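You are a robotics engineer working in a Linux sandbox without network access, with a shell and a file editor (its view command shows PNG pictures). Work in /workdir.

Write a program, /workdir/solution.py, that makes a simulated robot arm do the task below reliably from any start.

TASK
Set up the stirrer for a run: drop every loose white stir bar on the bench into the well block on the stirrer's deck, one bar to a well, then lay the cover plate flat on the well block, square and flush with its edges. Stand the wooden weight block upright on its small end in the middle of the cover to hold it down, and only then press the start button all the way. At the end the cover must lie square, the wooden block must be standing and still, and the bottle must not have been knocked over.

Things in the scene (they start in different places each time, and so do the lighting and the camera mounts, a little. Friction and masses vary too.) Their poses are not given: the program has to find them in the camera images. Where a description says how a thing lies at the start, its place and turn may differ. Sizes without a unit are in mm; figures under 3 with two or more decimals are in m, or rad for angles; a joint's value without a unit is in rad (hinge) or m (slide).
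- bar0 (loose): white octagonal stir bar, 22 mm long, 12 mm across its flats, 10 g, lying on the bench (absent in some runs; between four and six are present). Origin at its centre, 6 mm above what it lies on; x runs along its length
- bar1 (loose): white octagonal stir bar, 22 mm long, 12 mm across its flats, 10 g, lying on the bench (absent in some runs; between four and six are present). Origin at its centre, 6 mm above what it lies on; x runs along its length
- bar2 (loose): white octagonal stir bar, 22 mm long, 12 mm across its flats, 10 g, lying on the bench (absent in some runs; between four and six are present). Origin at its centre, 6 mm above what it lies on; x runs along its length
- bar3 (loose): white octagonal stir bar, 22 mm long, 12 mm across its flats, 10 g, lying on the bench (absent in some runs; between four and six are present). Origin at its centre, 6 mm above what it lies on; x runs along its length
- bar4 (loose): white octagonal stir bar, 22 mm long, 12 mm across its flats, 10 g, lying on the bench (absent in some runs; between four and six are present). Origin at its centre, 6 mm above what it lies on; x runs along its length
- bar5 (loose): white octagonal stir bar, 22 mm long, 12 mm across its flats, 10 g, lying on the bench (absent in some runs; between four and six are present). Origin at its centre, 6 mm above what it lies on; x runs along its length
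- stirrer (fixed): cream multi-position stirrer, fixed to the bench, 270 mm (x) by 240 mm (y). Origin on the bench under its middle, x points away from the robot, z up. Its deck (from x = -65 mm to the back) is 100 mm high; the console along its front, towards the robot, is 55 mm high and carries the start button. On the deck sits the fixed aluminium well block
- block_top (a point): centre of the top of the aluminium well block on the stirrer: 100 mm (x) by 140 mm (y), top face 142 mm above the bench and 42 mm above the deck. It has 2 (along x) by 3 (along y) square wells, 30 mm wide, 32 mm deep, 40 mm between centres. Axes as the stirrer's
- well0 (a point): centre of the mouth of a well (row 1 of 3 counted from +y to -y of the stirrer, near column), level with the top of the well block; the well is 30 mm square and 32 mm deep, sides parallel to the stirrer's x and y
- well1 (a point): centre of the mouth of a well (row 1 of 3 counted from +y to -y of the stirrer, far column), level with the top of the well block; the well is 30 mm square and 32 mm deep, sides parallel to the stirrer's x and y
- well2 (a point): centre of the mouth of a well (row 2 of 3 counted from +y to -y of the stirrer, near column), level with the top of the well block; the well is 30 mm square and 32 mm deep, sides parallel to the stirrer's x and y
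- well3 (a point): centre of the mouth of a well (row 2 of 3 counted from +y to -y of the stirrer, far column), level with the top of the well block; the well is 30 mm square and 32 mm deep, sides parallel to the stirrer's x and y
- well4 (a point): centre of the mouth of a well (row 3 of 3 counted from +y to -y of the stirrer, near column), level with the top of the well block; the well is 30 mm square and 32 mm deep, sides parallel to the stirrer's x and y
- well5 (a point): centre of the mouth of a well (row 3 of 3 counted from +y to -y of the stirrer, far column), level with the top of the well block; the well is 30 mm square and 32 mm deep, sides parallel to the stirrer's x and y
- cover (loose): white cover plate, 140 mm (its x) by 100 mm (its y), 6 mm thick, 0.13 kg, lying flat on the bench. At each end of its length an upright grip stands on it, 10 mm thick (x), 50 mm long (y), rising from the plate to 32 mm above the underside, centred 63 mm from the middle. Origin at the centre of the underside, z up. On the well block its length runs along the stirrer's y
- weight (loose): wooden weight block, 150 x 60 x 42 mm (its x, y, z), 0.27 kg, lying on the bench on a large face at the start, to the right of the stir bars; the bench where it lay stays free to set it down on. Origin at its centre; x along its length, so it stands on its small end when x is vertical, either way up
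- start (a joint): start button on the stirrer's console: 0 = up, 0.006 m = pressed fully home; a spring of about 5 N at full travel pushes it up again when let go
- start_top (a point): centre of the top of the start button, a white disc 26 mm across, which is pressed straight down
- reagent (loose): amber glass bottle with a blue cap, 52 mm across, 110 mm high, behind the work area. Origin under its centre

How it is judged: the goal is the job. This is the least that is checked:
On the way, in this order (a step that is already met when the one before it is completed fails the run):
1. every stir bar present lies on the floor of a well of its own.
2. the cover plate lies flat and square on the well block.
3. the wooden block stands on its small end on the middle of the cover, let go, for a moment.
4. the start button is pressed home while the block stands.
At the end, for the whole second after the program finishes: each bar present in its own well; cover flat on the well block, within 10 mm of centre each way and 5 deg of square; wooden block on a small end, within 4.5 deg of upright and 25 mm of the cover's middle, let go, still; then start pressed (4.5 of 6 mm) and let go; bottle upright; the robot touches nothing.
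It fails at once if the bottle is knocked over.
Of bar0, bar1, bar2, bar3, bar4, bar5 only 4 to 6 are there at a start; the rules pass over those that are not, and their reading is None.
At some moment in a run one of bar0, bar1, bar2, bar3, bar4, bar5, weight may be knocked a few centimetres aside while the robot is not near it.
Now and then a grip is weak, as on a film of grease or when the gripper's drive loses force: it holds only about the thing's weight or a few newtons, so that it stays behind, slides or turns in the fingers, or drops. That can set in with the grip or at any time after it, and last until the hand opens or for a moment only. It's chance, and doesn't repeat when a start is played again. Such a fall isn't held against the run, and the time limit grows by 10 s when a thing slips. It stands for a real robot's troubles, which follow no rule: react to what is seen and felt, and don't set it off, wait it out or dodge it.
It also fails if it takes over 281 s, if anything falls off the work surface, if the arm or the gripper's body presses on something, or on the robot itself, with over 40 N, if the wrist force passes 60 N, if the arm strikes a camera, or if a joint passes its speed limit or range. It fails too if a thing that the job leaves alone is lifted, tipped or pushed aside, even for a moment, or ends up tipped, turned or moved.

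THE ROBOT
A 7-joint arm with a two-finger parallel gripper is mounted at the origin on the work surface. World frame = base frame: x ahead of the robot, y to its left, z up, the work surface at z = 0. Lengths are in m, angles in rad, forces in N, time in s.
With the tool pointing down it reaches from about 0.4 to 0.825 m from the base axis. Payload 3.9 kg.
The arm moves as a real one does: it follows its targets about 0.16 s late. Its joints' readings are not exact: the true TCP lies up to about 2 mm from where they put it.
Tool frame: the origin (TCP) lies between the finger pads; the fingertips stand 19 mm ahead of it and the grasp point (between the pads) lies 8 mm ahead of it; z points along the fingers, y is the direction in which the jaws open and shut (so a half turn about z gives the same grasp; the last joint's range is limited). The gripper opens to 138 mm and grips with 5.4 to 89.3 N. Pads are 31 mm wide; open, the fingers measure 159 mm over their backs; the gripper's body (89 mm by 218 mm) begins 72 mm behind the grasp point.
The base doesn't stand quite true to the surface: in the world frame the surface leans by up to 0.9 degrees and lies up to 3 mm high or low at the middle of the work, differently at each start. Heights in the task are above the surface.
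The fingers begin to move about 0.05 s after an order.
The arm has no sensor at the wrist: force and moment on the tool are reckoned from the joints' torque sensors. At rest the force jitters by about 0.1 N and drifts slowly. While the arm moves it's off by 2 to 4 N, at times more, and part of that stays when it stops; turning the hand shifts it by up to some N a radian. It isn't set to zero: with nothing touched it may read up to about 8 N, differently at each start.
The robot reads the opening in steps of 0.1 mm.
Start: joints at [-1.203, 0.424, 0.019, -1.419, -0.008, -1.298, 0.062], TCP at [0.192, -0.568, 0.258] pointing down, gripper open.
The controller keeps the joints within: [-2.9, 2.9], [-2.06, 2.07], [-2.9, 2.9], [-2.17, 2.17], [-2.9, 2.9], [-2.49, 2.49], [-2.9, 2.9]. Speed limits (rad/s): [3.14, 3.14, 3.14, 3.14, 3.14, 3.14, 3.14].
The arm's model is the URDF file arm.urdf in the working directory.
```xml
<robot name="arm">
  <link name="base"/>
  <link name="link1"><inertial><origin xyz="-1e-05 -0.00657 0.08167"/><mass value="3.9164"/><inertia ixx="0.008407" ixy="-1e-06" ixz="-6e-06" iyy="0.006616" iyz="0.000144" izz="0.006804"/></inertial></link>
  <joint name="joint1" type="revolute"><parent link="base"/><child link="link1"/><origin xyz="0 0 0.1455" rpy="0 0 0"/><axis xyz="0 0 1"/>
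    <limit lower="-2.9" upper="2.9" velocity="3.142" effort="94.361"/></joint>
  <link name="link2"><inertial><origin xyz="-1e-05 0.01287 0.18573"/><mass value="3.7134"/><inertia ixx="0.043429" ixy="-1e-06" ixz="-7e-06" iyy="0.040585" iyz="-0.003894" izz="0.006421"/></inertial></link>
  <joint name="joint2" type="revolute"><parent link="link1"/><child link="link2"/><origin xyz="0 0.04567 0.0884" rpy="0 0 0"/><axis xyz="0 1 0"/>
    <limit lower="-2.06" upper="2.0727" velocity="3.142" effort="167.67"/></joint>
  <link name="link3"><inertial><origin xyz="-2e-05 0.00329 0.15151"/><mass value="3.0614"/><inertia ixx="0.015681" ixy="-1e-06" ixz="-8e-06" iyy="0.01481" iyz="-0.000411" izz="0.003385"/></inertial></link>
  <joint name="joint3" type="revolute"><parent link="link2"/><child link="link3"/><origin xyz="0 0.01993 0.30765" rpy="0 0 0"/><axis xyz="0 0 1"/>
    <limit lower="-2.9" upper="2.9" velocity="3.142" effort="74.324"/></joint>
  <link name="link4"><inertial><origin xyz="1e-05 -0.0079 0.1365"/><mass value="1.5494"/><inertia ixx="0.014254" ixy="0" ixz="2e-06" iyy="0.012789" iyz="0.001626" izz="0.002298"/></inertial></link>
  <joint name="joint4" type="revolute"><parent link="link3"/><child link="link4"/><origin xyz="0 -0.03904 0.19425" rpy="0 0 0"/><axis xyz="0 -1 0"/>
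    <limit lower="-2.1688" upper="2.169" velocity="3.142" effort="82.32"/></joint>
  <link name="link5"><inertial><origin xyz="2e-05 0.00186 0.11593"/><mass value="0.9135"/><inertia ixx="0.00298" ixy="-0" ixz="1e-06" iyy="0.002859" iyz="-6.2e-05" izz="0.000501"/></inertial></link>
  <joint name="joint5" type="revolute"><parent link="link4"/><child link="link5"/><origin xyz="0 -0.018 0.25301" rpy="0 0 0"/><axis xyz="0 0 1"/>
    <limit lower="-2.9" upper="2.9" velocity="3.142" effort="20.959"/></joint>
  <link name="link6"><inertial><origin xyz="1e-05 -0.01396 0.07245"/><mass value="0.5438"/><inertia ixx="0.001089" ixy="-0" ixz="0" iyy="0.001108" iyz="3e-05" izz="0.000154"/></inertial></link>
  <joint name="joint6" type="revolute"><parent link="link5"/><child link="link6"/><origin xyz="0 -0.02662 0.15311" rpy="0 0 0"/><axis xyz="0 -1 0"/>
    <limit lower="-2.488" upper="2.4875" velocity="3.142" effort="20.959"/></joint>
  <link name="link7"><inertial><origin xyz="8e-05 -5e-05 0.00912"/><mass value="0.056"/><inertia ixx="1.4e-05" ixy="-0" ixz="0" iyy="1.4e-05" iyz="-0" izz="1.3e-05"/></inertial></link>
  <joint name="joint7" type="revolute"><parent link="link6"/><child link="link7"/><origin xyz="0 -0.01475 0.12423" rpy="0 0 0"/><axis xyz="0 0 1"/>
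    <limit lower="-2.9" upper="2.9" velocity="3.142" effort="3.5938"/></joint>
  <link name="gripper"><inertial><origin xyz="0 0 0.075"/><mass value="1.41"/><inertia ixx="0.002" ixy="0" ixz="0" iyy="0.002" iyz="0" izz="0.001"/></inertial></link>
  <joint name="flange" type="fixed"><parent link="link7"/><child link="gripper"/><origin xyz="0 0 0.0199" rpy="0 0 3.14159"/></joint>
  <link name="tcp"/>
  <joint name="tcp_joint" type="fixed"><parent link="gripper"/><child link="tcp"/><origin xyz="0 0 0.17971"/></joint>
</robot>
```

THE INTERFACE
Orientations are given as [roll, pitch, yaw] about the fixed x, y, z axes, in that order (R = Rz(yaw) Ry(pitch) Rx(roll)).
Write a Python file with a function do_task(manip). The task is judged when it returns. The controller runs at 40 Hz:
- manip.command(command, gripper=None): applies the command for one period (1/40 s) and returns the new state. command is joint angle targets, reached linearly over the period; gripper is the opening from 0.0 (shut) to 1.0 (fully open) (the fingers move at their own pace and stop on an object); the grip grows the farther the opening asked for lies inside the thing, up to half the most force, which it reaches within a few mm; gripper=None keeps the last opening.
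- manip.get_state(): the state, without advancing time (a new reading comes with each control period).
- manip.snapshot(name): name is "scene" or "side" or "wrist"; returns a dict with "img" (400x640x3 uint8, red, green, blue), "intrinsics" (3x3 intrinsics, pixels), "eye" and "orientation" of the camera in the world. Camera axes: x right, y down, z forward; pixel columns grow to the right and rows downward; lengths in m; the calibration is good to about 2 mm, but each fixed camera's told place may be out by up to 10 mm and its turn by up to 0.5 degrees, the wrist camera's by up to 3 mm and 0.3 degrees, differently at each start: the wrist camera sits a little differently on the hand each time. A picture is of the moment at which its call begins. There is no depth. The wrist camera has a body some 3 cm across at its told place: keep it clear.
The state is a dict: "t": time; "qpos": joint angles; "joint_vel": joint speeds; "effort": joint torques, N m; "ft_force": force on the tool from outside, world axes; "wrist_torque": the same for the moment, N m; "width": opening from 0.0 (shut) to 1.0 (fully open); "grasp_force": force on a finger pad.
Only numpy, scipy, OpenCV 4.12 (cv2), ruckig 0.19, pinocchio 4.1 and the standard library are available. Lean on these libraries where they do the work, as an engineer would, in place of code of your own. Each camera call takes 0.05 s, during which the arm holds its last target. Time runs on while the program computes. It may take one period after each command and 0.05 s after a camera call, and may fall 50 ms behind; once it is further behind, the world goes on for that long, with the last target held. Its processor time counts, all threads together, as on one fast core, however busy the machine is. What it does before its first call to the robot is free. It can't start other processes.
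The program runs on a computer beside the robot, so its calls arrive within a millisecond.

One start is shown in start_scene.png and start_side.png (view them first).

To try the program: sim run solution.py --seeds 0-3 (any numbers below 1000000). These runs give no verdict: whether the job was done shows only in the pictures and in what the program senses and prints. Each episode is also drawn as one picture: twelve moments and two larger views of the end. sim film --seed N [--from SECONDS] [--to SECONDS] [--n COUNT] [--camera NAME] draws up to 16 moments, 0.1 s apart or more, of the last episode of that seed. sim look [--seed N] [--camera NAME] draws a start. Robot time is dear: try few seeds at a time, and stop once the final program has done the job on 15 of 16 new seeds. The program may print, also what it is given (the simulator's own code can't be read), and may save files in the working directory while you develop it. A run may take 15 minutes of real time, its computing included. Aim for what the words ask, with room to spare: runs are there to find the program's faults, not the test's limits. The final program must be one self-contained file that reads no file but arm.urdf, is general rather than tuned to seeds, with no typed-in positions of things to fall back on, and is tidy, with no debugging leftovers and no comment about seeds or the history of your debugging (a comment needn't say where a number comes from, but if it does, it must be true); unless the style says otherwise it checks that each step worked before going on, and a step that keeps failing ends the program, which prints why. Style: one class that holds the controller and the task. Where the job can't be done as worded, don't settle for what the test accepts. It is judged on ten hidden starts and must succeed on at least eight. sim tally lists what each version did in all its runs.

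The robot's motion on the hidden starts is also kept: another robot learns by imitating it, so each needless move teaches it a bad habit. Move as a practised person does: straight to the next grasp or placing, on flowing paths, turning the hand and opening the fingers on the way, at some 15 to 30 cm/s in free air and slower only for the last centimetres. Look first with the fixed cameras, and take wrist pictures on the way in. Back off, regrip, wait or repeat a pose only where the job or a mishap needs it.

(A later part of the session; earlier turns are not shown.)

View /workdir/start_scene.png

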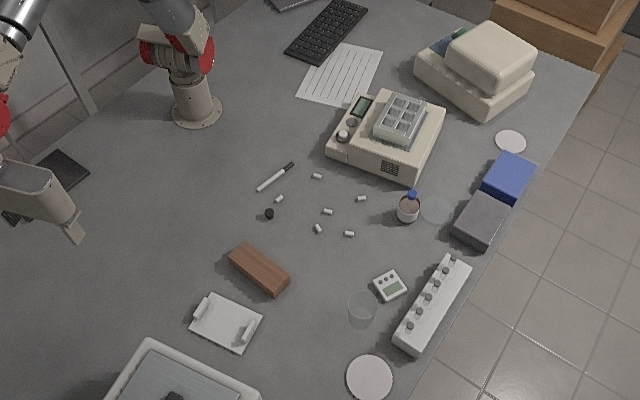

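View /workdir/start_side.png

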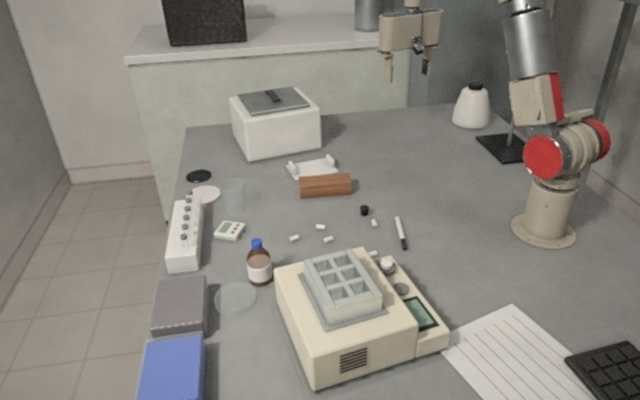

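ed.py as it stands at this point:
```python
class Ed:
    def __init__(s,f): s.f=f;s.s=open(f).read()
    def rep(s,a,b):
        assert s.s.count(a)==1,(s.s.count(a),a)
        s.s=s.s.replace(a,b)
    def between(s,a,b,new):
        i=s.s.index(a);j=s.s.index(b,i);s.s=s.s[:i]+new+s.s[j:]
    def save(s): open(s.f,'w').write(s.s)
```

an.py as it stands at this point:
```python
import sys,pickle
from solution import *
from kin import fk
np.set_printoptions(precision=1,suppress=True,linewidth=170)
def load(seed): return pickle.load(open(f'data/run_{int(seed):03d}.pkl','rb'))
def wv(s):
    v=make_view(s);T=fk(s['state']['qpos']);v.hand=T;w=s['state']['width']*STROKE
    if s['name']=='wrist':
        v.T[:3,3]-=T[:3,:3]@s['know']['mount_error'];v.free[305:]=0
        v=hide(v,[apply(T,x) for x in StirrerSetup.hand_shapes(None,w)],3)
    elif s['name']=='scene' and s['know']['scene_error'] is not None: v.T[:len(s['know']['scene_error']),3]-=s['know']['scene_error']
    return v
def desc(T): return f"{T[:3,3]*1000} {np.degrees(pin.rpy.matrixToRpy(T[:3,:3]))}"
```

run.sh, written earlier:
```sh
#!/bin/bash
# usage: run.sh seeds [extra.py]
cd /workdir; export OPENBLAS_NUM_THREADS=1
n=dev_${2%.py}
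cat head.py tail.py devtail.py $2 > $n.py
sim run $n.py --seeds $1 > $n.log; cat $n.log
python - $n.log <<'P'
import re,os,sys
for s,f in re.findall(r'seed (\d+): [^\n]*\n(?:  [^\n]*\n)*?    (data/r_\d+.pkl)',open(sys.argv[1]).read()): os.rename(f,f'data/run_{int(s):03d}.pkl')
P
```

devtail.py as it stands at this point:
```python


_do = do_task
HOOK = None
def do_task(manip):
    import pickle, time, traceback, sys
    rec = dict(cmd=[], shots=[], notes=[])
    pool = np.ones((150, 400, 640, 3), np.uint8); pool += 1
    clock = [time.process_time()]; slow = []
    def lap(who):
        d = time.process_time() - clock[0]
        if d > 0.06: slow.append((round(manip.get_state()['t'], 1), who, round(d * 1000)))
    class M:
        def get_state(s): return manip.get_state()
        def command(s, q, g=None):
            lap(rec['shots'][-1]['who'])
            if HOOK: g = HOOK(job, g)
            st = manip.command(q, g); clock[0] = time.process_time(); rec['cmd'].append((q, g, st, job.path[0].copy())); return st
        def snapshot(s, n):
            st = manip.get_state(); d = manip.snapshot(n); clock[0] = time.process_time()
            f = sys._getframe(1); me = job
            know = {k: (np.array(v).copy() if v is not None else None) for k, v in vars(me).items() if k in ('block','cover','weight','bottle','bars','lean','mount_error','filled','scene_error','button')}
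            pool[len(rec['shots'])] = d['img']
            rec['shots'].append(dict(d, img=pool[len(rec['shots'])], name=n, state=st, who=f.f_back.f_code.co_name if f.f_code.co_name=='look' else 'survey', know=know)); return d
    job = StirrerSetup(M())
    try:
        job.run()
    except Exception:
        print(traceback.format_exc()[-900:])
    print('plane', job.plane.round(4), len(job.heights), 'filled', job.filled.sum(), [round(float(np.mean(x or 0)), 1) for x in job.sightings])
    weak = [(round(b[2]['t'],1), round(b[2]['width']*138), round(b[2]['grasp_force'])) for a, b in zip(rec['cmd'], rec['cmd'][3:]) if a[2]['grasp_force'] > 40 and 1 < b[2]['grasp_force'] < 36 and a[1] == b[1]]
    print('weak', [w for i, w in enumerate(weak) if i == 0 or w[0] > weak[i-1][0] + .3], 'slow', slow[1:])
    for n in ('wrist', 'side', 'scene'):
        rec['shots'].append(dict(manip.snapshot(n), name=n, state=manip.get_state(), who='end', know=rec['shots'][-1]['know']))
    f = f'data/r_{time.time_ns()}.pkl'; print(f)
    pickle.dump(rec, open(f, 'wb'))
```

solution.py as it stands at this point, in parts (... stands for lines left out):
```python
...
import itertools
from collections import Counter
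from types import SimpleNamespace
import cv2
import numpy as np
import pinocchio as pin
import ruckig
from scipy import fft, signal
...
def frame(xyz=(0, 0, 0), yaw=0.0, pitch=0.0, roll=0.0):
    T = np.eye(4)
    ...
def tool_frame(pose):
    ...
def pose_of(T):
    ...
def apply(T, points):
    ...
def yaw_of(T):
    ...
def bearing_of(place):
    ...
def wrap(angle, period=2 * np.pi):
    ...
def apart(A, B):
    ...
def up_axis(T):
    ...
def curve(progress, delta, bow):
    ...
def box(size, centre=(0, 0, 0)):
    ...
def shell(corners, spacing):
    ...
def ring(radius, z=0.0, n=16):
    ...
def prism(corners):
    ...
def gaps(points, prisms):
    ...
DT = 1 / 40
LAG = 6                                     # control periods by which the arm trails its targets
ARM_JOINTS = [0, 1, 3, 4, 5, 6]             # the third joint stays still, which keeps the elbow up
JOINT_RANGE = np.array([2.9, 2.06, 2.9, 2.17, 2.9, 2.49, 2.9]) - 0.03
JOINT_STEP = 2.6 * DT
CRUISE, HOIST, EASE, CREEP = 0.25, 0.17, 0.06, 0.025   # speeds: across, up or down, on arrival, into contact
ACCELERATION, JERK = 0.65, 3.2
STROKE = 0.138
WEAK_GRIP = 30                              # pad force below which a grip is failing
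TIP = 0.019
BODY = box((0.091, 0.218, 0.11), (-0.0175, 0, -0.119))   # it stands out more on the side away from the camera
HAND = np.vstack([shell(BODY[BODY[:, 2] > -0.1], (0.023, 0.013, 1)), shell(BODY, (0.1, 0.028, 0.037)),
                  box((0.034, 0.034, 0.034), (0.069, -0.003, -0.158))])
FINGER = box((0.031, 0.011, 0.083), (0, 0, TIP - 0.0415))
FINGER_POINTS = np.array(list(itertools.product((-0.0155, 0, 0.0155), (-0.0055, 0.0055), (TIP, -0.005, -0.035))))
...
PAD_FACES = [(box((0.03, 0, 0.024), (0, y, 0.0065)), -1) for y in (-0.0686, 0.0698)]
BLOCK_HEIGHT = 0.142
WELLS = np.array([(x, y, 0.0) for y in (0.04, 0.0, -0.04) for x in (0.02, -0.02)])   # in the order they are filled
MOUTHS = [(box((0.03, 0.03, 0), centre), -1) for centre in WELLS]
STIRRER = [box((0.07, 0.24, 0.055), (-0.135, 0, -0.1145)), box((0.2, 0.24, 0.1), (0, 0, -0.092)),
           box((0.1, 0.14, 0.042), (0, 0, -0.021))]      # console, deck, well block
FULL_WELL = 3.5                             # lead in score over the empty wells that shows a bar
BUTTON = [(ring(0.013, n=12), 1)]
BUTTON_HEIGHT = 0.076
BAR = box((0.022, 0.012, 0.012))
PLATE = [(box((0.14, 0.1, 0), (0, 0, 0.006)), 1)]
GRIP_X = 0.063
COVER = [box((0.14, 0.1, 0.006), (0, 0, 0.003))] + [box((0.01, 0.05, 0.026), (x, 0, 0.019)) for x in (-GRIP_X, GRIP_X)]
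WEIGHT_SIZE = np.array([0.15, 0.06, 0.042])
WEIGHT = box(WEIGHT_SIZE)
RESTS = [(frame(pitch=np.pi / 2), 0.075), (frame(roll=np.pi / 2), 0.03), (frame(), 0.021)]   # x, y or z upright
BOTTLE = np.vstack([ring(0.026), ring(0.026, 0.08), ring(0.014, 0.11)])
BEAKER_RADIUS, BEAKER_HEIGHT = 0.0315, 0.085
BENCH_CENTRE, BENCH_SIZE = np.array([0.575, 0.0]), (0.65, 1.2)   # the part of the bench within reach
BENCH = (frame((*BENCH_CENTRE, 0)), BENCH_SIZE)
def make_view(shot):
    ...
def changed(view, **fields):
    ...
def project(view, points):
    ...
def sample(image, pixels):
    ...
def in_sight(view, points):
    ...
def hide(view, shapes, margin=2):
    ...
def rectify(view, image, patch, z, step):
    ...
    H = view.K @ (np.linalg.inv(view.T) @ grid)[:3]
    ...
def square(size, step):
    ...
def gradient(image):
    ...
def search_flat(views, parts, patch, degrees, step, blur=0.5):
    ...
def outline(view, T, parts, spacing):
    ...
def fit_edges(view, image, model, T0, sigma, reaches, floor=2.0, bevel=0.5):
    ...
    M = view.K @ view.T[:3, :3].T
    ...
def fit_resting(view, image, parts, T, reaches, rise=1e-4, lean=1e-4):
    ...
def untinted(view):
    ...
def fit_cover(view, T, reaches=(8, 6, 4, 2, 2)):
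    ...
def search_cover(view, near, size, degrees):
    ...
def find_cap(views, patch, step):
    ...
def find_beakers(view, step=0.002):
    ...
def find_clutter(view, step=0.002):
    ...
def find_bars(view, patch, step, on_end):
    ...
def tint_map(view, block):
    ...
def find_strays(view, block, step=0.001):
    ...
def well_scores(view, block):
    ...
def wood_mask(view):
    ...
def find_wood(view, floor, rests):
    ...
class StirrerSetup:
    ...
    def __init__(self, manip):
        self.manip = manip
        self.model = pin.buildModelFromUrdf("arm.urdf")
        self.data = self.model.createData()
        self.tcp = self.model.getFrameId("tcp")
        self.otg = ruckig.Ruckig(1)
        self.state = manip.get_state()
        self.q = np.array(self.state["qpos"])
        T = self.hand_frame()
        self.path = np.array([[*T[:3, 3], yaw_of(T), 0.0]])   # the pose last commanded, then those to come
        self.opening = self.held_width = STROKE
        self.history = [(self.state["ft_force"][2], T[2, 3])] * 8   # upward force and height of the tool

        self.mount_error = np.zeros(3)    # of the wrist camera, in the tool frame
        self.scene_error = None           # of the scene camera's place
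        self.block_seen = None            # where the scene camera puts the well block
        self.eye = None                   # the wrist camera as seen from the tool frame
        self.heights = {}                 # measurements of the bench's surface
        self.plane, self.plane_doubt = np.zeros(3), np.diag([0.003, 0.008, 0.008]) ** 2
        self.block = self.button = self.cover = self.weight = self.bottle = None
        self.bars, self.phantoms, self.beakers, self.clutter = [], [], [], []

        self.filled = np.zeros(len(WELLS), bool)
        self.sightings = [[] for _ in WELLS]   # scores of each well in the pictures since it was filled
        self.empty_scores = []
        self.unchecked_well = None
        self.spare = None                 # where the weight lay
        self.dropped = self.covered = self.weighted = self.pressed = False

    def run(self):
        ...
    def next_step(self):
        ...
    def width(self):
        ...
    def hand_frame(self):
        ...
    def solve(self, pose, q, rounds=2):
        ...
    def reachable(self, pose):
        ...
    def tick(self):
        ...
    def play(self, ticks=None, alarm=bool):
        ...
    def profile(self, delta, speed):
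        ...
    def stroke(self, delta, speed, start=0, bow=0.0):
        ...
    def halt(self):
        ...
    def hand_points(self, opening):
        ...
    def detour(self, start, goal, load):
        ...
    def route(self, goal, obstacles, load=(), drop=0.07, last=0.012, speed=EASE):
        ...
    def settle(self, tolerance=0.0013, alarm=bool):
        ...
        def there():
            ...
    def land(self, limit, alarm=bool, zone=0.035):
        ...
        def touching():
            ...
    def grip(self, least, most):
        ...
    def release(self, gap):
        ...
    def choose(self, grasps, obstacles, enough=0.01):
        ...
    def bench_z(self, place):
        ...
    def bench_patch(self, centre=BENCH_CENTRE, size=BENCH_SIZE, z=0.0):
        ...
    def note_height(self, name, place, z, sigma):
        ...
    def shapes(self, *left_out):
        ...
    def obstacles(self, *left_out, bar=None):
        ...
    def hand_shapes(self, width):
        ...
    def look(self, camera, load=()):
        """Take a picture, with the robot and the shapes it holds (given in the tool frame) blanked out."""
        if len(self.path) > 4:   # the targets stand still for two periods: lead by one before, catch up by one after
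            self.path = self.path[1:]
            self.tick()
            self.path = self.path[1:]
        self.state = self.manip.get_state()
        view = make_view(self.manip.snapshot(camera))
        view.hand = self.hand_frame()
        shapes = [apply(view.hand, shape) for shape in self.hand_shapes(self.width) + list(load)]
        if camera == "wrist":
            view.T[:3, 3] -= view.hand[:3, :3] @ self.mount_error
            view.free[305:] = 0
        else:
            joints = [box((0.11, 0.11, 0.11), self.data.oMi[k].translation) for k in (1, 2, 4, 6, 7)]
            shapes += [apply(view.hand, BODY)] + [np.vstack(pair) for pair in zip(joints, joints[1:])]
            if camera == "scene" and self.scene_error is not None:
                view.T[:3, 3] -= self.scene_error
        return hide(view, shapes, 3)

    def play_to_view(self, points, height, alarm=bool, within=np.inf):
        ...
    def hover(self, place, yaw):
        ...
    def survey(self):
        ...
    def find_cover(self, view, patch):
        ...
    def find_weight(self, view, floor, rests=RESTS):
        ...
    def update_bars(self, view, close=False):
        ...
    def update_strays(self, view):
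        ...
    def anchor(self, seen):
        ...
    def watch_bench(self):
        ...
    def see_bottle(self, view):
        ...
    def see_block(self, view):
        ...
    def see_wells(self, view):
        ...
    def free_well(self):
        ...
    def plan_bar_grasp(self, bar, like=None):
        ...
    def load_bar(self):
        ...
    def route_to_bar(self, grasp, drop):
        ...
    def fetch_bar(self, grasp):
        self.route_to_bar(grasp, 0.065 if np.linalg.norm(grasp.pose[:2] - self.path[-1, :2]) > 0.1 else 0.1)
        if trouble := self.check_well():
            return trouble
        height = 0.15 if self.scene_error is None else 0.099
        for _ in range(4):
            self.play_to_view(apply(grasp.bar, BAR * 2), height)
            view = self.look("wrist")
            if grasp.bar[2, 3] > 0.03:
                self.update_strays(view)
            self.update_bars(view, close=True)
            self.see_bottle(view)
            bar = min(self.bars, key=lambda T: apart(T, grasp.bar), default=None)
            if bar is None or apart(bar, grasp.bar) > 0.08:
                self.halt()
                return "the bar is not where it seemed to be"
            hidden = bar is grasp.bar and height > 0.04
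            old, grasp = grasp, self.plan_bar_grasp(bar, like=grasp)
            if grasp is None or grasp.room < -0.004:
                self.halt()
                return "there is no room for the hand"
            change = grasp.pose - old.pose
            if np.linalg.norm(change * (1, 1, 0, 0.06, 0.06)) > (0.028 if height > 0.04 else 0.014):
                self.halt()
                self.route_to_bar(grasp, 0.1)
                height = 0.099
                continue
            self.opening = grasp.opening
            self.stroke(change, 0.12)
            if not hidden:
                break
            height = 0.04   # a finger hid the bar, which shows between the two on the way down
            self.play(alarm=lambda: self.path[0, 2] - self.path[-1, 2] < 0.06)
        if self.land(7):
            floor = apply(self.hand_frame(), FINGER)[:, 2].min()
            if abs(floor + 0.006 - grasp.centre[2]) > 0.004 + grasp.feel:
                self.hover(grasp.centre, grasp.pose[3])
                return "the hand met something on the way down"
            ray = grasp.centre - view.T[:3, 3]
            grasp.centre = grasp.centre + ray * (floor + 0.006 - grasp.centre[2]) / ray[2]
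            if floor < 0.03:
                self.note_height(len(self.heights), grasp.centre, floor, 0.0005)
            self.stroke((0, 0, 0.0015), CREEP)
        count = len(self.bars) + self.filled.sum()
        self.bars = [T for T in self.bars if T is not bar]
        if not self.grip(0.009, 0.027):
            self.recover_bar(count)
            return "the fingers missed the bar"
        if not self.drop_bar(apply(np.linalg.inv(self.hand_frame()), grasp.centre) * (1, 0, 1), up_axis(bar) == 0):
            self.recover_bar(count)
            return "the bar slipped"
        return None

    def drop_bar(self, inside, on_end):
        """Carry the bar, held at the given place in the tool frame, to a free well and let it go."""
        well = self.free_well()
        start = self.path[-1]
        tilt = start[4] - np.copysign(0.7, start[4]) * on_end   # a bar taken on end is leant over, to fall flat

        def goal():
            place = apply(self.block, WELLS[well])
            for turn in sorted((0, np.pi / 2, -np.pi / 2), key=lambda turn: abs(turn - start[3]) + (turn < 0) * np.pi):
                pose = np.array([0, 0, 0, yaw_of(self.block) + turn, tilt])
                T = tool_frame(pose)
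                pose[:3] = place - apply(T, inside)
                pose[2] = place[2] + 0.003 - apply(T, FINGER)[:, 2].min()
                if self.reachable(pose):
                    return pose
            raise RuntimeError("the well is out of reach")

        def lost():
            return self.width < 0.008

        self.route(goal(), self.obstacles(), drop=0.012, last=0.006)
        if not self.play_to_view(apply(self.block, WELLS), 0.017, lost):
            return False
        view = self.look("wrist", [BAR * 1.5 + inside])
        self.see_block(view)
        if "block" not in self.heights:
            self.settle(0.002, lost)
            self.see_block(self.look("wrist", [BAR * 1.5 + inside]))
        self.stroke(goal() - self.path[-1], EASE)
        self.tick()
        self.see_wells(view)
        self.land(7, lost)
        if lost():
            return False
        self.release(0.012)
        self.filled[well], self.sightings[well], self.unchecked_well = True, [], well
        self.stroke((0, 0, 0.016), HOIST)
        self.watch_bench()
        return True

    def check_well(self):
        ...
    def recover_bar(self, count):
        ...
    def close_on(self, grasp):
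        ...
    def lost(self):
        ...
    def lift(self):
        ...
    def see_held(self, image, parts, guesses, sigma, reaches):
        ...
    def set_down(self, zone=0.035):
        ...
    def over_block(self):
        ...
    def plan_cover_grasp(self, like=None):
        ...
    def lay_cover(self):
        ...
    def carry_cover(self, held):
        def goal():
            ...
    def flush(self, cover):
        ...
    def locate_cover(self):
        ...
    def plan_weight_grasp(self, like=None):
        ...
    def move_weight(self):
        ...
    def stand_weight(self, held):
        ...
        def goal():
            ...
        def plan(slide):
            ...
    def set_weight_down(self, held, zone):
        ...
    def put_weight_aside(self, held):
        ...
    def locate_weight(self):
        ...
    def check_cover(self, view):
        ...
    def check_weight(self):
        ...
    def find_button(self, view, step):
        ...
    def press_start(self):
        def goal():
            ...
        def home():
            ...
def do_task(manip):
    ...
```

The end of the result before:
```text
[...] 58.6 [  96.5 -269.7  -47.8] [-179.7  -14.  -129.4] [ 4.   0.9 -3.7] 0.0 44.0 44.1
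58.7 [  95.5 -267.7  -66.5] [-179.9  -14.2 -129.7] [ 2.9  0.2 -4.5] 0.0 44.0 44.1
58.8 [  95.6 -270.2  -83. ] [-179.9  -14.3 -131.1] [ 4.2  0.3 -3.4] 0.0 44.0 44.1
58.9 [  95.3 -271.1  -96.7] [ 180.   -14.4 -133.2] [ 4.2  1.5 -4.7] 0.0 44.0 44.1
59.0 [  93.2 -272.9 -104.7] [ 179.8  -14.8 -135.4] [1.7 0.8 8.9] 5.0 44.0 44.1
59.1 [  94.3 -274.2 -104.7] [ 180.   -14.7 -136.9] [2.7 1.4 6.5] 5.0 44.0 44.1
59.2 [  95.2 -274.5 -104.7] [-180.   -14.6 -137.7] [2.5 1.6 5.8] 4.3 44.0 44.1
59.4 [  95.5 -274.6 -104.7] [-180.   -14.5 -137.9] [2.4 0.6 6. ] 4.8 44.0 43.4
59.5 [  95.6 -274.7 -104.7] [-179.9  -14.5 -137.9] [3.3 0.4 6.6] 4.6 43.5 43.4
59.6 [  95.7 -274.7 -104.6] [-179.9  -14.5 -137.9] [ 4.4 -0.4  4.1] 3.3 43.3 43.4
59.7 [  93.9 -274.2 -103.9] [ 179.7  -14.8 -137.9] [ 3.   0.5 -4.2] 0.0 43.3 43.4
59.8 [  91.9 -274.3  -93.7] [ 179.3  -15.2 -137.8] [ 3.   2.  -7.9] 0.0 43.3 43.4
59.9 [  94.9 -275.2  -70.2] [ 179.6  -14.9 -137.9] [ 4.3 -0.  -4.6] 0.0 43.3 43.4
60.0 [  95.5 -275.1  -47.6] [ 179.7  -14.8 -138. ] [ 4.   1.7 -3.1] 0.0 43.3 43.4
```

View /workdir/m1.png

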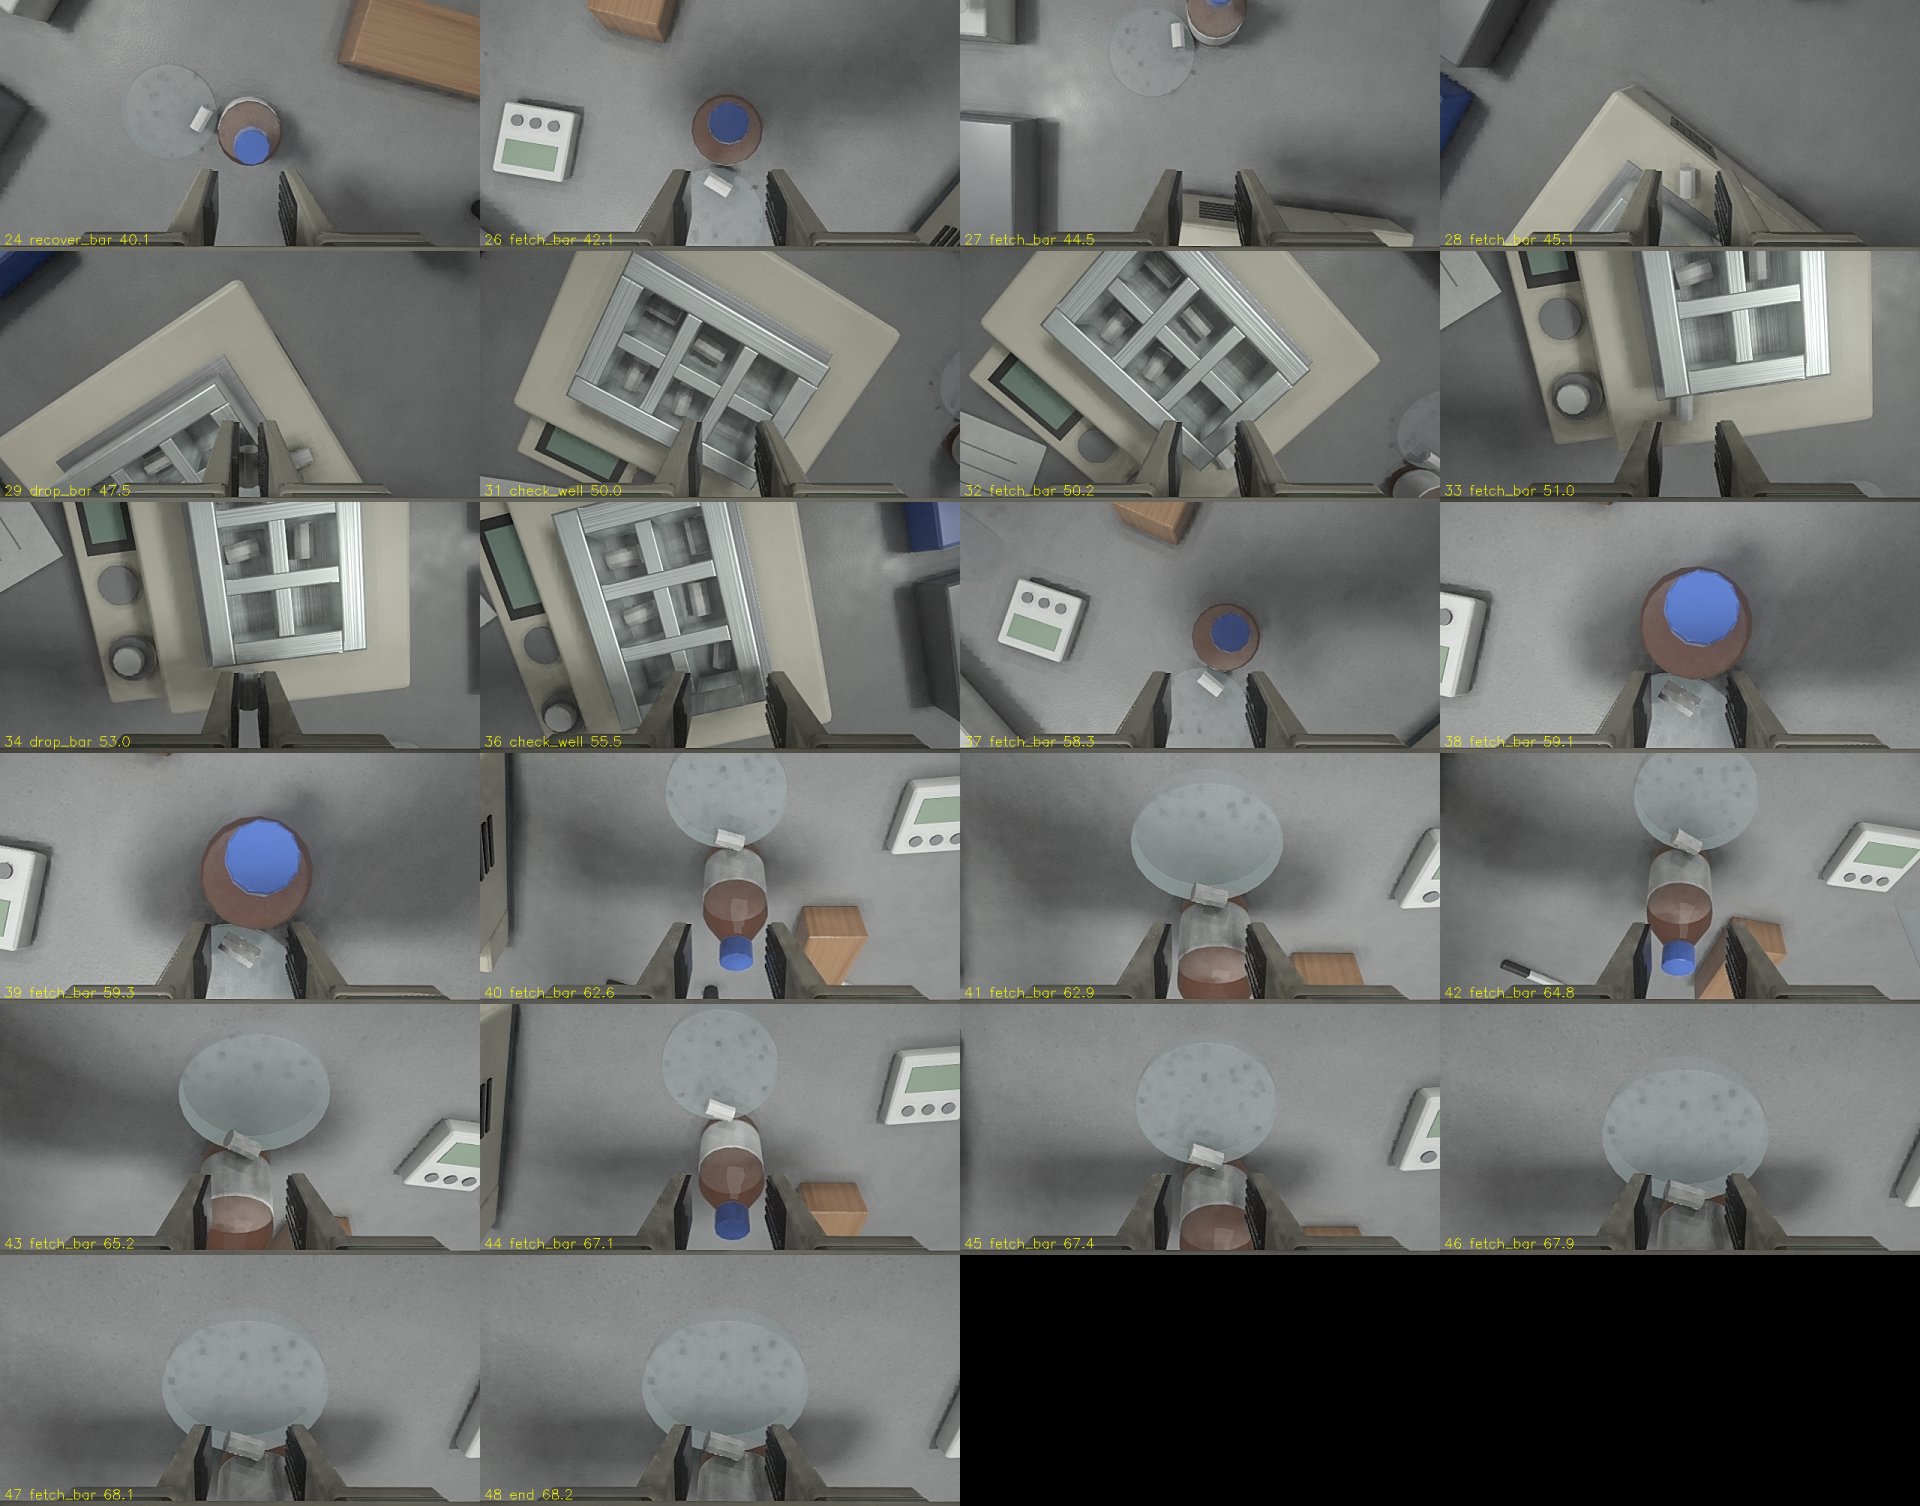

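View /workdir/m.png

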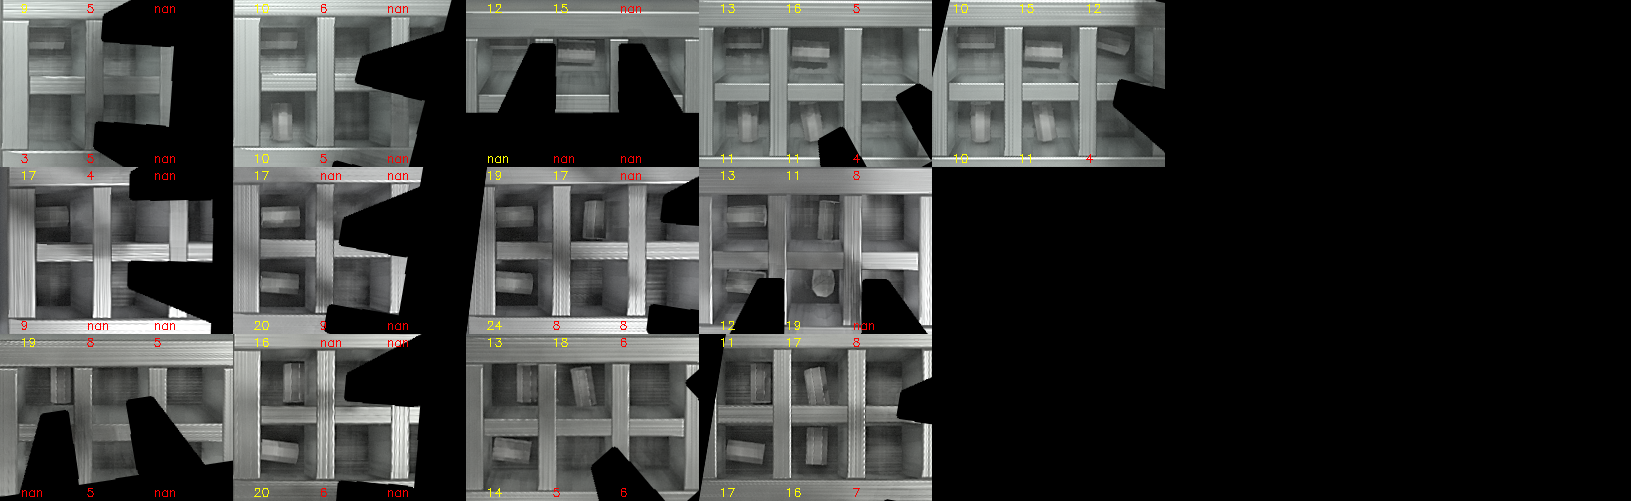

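```bash
cd /workdir && python - <<'E'
from ed import Ed
e=Ed('tail.py')
e.between("        if self.land(7):\n            floor","        count = len(self.bars)",'''        if self.land(7) and not self.feel_floor(grasp, view):
            return "the hand met something on the way down"
''')
e.rep("    def drop_bar(",'''    def feel_floor(self, grasp, view):
        """Learn from where the fingers touched down, and ease off; False if the bar cannot be lying that high."""
        hand = self.hand_frame()
        floor = apply(hand, FINGER)[:, 2].min()
        rise = floor + 0.006 - grasp.centre[2]
        expected = abs(rise) < 0.004 + grasp.feel
        ray = grasp.centre - view.T[:3, 3]
        grasp.centre = grasp.centre + ray * rise / ray[2]
        if not expected:
            tips = apply(hand, box((0, self.width + 0.02, 0), (0, 0, TIP)))
            self.clutter += [np.r_[tip[:2], 0, 0, 0, 0.002, floor] for tip in tips]
            self.stroke((0, 0, 0.0025 if rise < 0.02 else 0.04), HOIST)
            self.settle()
            return rise < 0.02
        if floor < 0.03:
            self.note_height(len(self.heights), grasp.centre, floor, 0.0005)
        self.stroke((0, 0, 0.0015), CREEP)
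        return True

    def drop_bar(''')
e.save()
e=Ed('devtail.py')
e.rep("clock = [time.process_time()]; slow = []","import resource; ru = lambda: resource.getrusage(0); clock = [time.process_time(), ru()]; slow = []")
e.rep("who, round(d * 1000)))","who, round(d * 1000), round((ru().ru_stime - clock[1].ru_stime) * 1000), ru().ru_minflt - clock[1].ru_minflt))")
e.s=e.s.replace("clock[0] = time.process_time();","clock[:] = time.process_time(), ru();").replace("clock[0] = time.process_time()\n","clock[:] = time.process_time(), ru()\n")
e.save()
E
cat > warm.py <<'E'

np.ones(30 << 20, np.uint8)
[np.ones(1 << 20, np.uint8) for _ in range(55)]
E
./run.sh 111-112 > a.log & ./run.sh 113-114 warm.py > b.log; wait; cat a.log b.log | grep -v "DBG held\|DBG moved\|^     \["
```

```text
seed 111: ran (58.63 s, 0.95 s of it while the program computed)
  peaks (forces smoothed over 0.04 s; joint_speed as a share of its limit): {'wrist_N': 16.41, 'joint_speed': 0.42}
  printed:
    DBG search cover 0.46 0.96 0.010416160666514305
    DBG cover placed 0.78 0.003034769338866834 -0.009201544098421888
    DBG weight 0.75 0.001945355624544505
    DBG button 0.75 [-0.1335 -0.0755 -0.066 ] 0.0015720389914174412
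    DBG standing 0.0024188817925726767 1.0
    DBG press True 0.006053521174993387
    DBG standing 0.0025325972851292884 1.0
    Done after 57.1 s.
    plane [ 0.0007 -0.001  -0.0077] 2 filled 5 [18.0, 13.0, 19.9, 17.8, 16.6, 0.0]
    weak [] slow [(8.1, 'watch_bench', 269, 191, 1210), (14.5, 'watch_bench', 72, 2, 29), (21.1, 'watch_bench', 214, 154, 282), (27.6, 'watch_bench', 159, 111, 1199), (33.2, 'drop_bar', 165, 138, 471), (34.9, 'watch_bench', 317, 270, 1177)]
    data/r_1799223517134515782.pkl
seed 112: ran (51.61 s, 1.11 s of it while the program computed)
  peaks (forces smoothed over 0.04 s; joint_speed as a share of its limit): {'wrist_N': 14.8, 'joint_speed': 0.46}
  printed:
    DBG search cover 0.48 0.79 0.00529650900958773
    DBG cover placed 0.9 0.002199804939788518 0.0012791029627652328
    DBG weight 0.73 0.004471433902833895
    DBG button 0.81 [-0.1305 -0.0785 -0.066 ] 0.0012048210639940293
    DBG standing 0.002458492940339622 1.0
    DBG press True 0.00595790770309737
    DBG standing 0.002510975360349703 1.0
    Done after 50.1 s.
    plane [-0.0043  0.0001 -0.0086] 2 filled 4 [22.1, 21.8, 22.9, 23.1, 0.0, 0.0]
    weak [] slow [(6.7, 'drop_bar', 78, 75, 261), (8.6, 'watch_bench', 344, 234, 1209), (13.4, 'drop_bar', 163, 126, 470), (13.4, 'drop_bar', 89, 78, 254), (15.0, 'watch_bench', 307, 247, 1205), (20.5, 'drop_bar', 375, 344, 471), (21.9, 'watch_bench', 420, 347, 707), (22.7, 'check_well', 280, 264, 468), (27.2, 'drop_bar', 128, 112, 252), (27.2, 'drop_bar', 128, 119, 250), (28.7, 'watch_bench', 573, 508, 1177), (29.3, 'check_well', 202, 187, 473), (43.7, 'see_held', 157, 141, 1002)]
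    data/r_1799223517682423756.pkl
seed 111 drawn, picture: /workdir/pics/film_55_111.png
seed 112 drawn, picture: /workdir/pics/film_55_112.png
2 run
seed 113: ran (65.67 s, 0.14 s of it while the program computed)
  peaks (forces smoothed over 0.04 s; joint_speed as a share of its limit): {'wrist_N': 30.57, 'joint_speed': 0.72}
  printed:
    DBG search cover 0.57 0.96 0.005504971211995852
    43.9 s, lay_cover: the grip on the cover was weak
    DBG search cover 0.55 0.98 0.0012971068659711508
    DBG cover placed 0.93 0.0011322304859164732 -0.0023303439750579358
    DBG weight 0.81 0.0026115615323849383
    DBG button 0.77 [-0.1325 -0.0765 -0.066 ] 0.0019672471644223387
    DBG standing 0.0050209883351373455 1.0
    DBG press True 0.006165997347951202
    DBG standing 0.004920130527049573 1.0
    Done after 64.2 s.
    plane [ 0.0016 -0.0035  0.0005] 3 filled 6 [11.0, 8.3, 13.1, 10.9, 10.0, 7.1]
    weak [(34.9, 12, 23), (42.6, 10, 19)] slow [(19.4, 'watch_bench', 72, 0, 32), (25.3, 'watch_bench', 89, 15, 29), (31.5, 'watch_bench', 64, 5, 25)]
    data/r_1799223537377377698.pkl
seed 114: ran (50.18 s, 0.17 s of it while the program computed)
  peaks (forces smoothed over 0.04 s; joint_speed as a share of its limit): {'wrist_N': 14.25, 'joint_speed': 0.46}
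  printed:
    9.5 s, load_bar: the bar is not where it seemed to be
    DBG search cover 0.64 0.96 0.00311373367380551
    DBG cover placed 0.93 0.0020347820270763656 -0.0018606760201893557
    DBG weight 0.91 0.0019907085514869896
    DBG button 0.75 [-0.1325 -0.0755 -0.066 ] 0.002547883931399173
    DBG standing 0.005413096499846621 1.0
    DBG press True 0.006048032091290484
    DBG standing 0.006263418007466333 1.0
    Done after 48.5 s.
    plane [-0.0029  0.0034 -0.0085] 3 filled 4 [23.9, 22.9, 22.9, 21.5, 0.0, 0.0]
    weak [] slow [(15.7, 'watch_bench', 68, 0, 31), (22.1, 'watch_bench', 88, 12, 30)]
    data/r_1799223507529429046.pkl
seed 113 drawn, picture: /workdir/pics/film_57_113.png
seed 114 drawn, picture: /workdir/pics/film_57_114.png
2 run
```

```bash
cd /workdir && export OPENBLAS_NUM_THREADS=1; python show.py 114 0 16 all; python - <<'E'
from an import *
r=load(114)
for i,s in enumerate(r['shots'][:12]): print(i,s['who'],[b[:2,3]*1000 for b in s['know']['bars']])
E
cp m.png m1.png; python show.py 113 40 65
```

View /workdir/m1.png

View /workdir/m0.png

```text
0 survey []
1 survey []
2 survey [array([ 441.4, -169.4]), array([ 501.6, -158.5]), array([ 591.1, -132.4]), array([693.5, -68. ]), array([424.3,  33.3])]
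3 fetch_bar [array([ 441.4, -169.4]), array([ 501.6, -158.5]), array([ 591.1, -132.4]), array([693.5, -68. ]), array([424.3,  33.3])]
4 drop_bar [array([ 509.1, -175.8]), array([ 597.2, -151.1]), array([700.9, -85.6]), array([431.7,  15.6])]
5 watch_bench [array([ 509.1, -175.8]), array([ 597.2, -151.1]), array([700.9, -85.6]), array([431.7,  15.6])]
6 check_well [array([ 509.1, -175.8]), array([ 597.2, -151.1]), array([700.9, -85.6]), array([431.7,  15.6])]
7 fetch_bar [array([ 509.1, -175.8]), array([ 597.2, -151.1]), array([700.9, -85.6]), array([431.7,  15.6])]
8 fetch_bar [array([ 509.1, -175.8]), array([ 597.2, -151.1]), array([700.9, -85.6])]
9 drop_bar [array([ 597.5, -149.4]), array([700.9, -85.6])]
10 watch_bench [array([ 597.5, -149.4]), array([700.9, -85.6])]
11 check_well [array([ 597.5, -149.4]), array([700.9, -85.6])]
```

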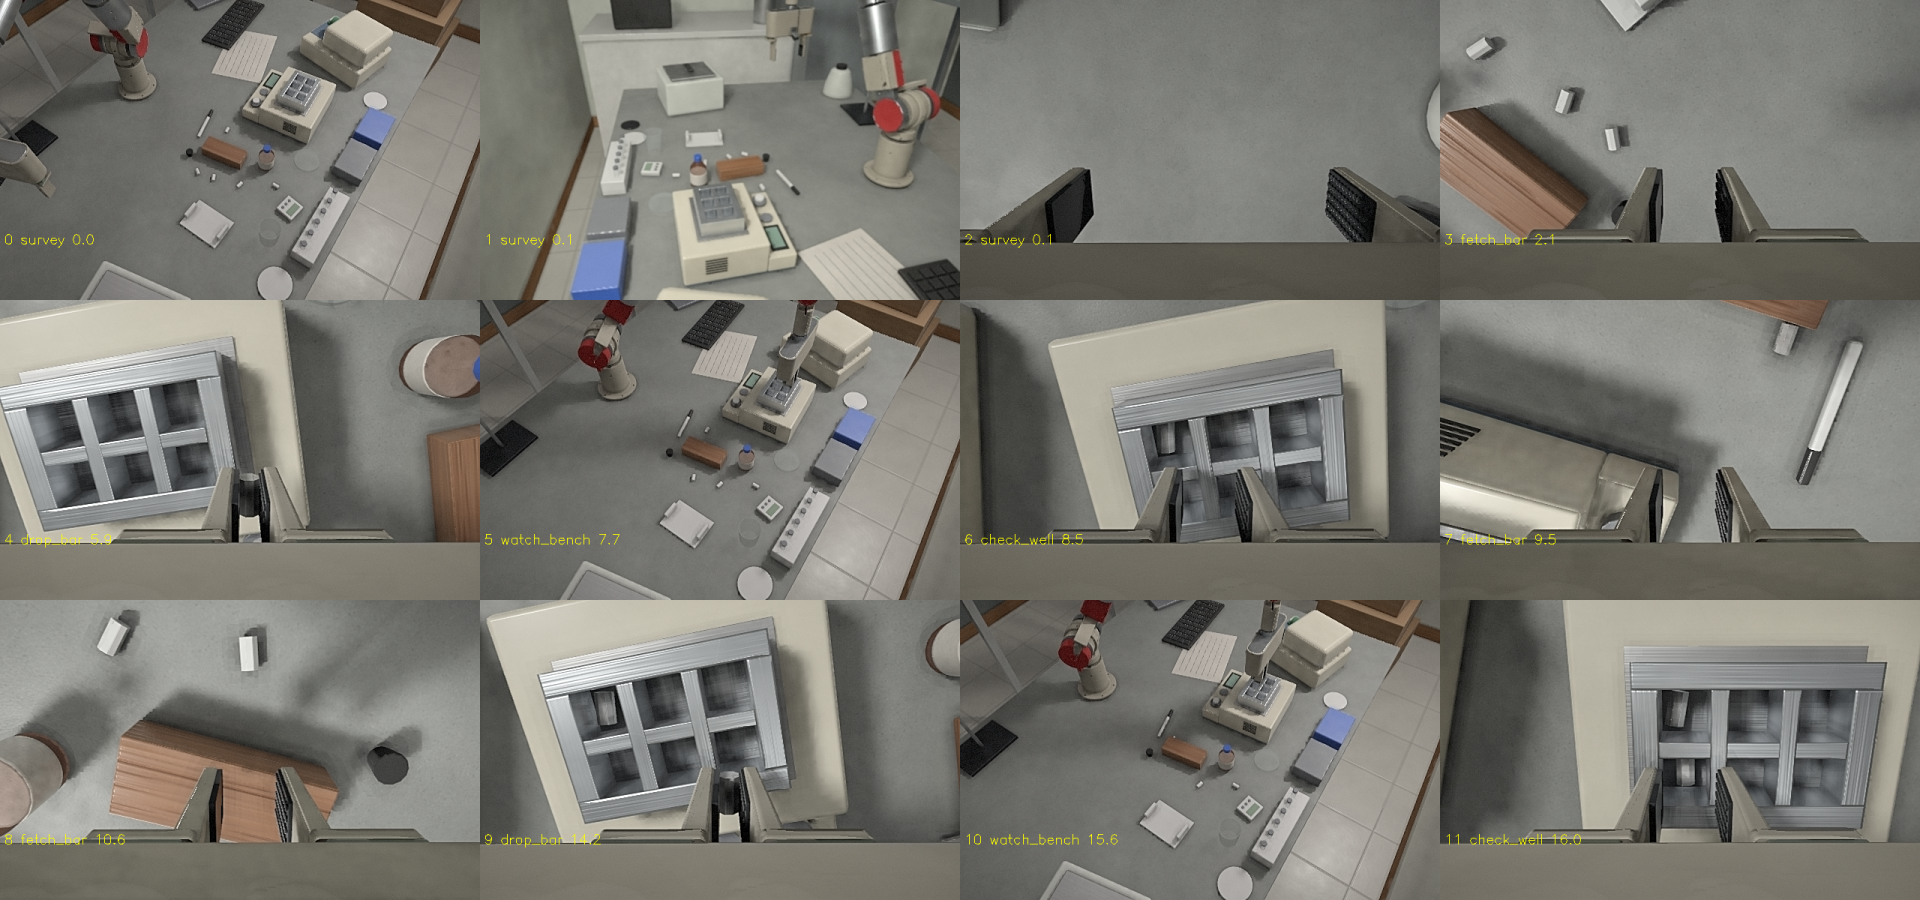

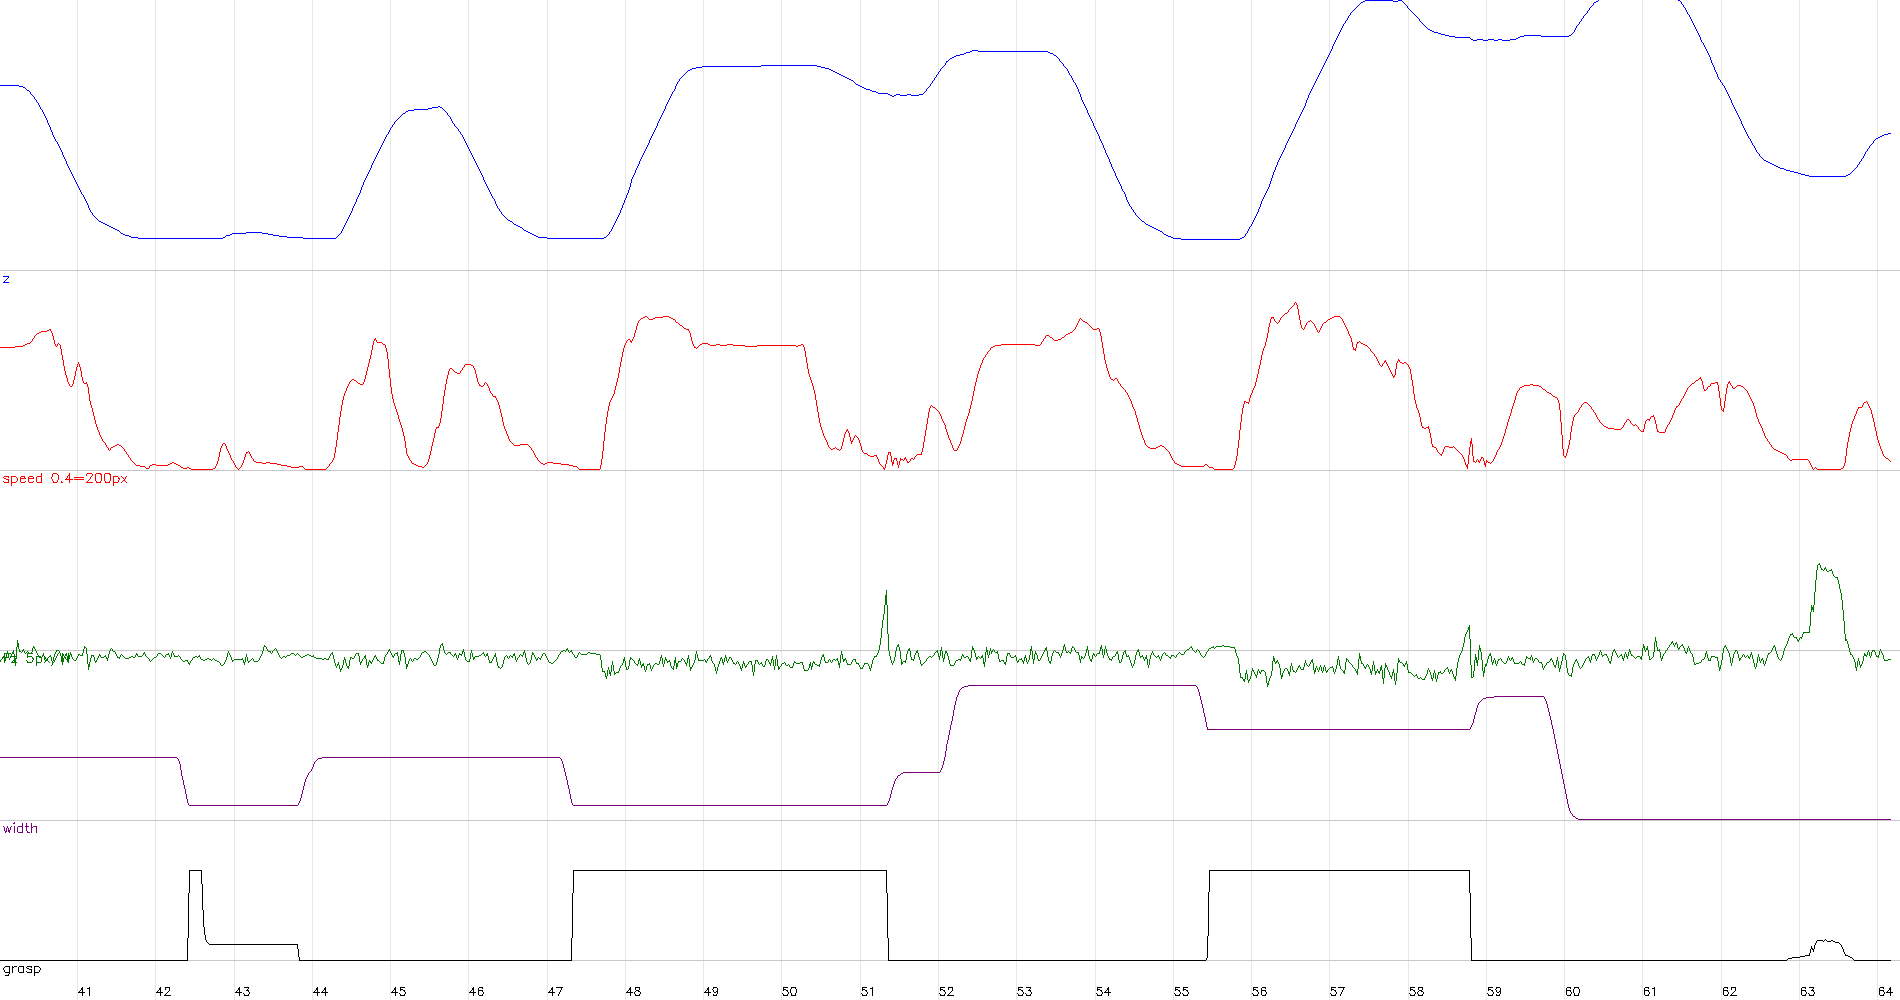

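```bash
cd /workdir && export OPENBLAS_NUM_THREADS=1; cat head.py tail.py > solution.py; cat > b24.py <<'E'
from an import *
# every wrist picture: known bars that are fully in sight but not detected
class M:
    def __init__(s,d): s.d=d
    def get_state(s): return s.d[0]['state']
    def snapshot(s,n): return next(x for x in s.d if x['name']==n)
ims=[];n=0
for sd in sys.argv[1:]:
    r=load(sd);j=StirrerSetup(M(r['shots']));j.survey()
    for i,s in enumerate(r['shots']):
        k=s['know']
        if s['name']=='wrist' and s['who'] in('fetch_bar','check_well','recover_bar') and k['scene_error'] is not None:
            for a in('block','bottle','cover','weight'): setattr(j,a,k[a])
            v=hide(wv(s),j.shapes(),5);below = v.T[:2, 3] + v.T[2, 3] * v.T[:2, 2];P=j.bench_patch(below,(.5,.5))
            seen=find_bars(v,P,.00125,False)
            for b in k['bars']:
                if b[2,3]<.03 and in_sight(v,apply(b,BAR*2))==1 and apart(b,P[0])<.2:
                    n+=1
                    if all(apart(b,T)>.015 for T in seen):
                        im=rectify(v,s['img'][:,:,::-1]*(.6+.4*(v.free[...,None]>0)),(frame(b[:3,3]),(.09,.09)),0,.0004)[0][::-1].astype(np.uint8).copy();cv2.putText(im,f'{sd} {i} {s["who"]}',(3,15),0,.45,(0,0,255));ims.append(im)
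print(n,len(ims))
ims+=[ims[0]*0]*(-len(ims)%7)
cv2.imwrite('m.png',np.vstack([np.hstack(ims[i:i+7]) for i in range(0,len(ims),7)]))
E
python b24.py 3 4 5 6 100 101 102 103 104 105 106 107 109 110 111 112 113 114
```

View /workdir/m.png

```text
78 1
```

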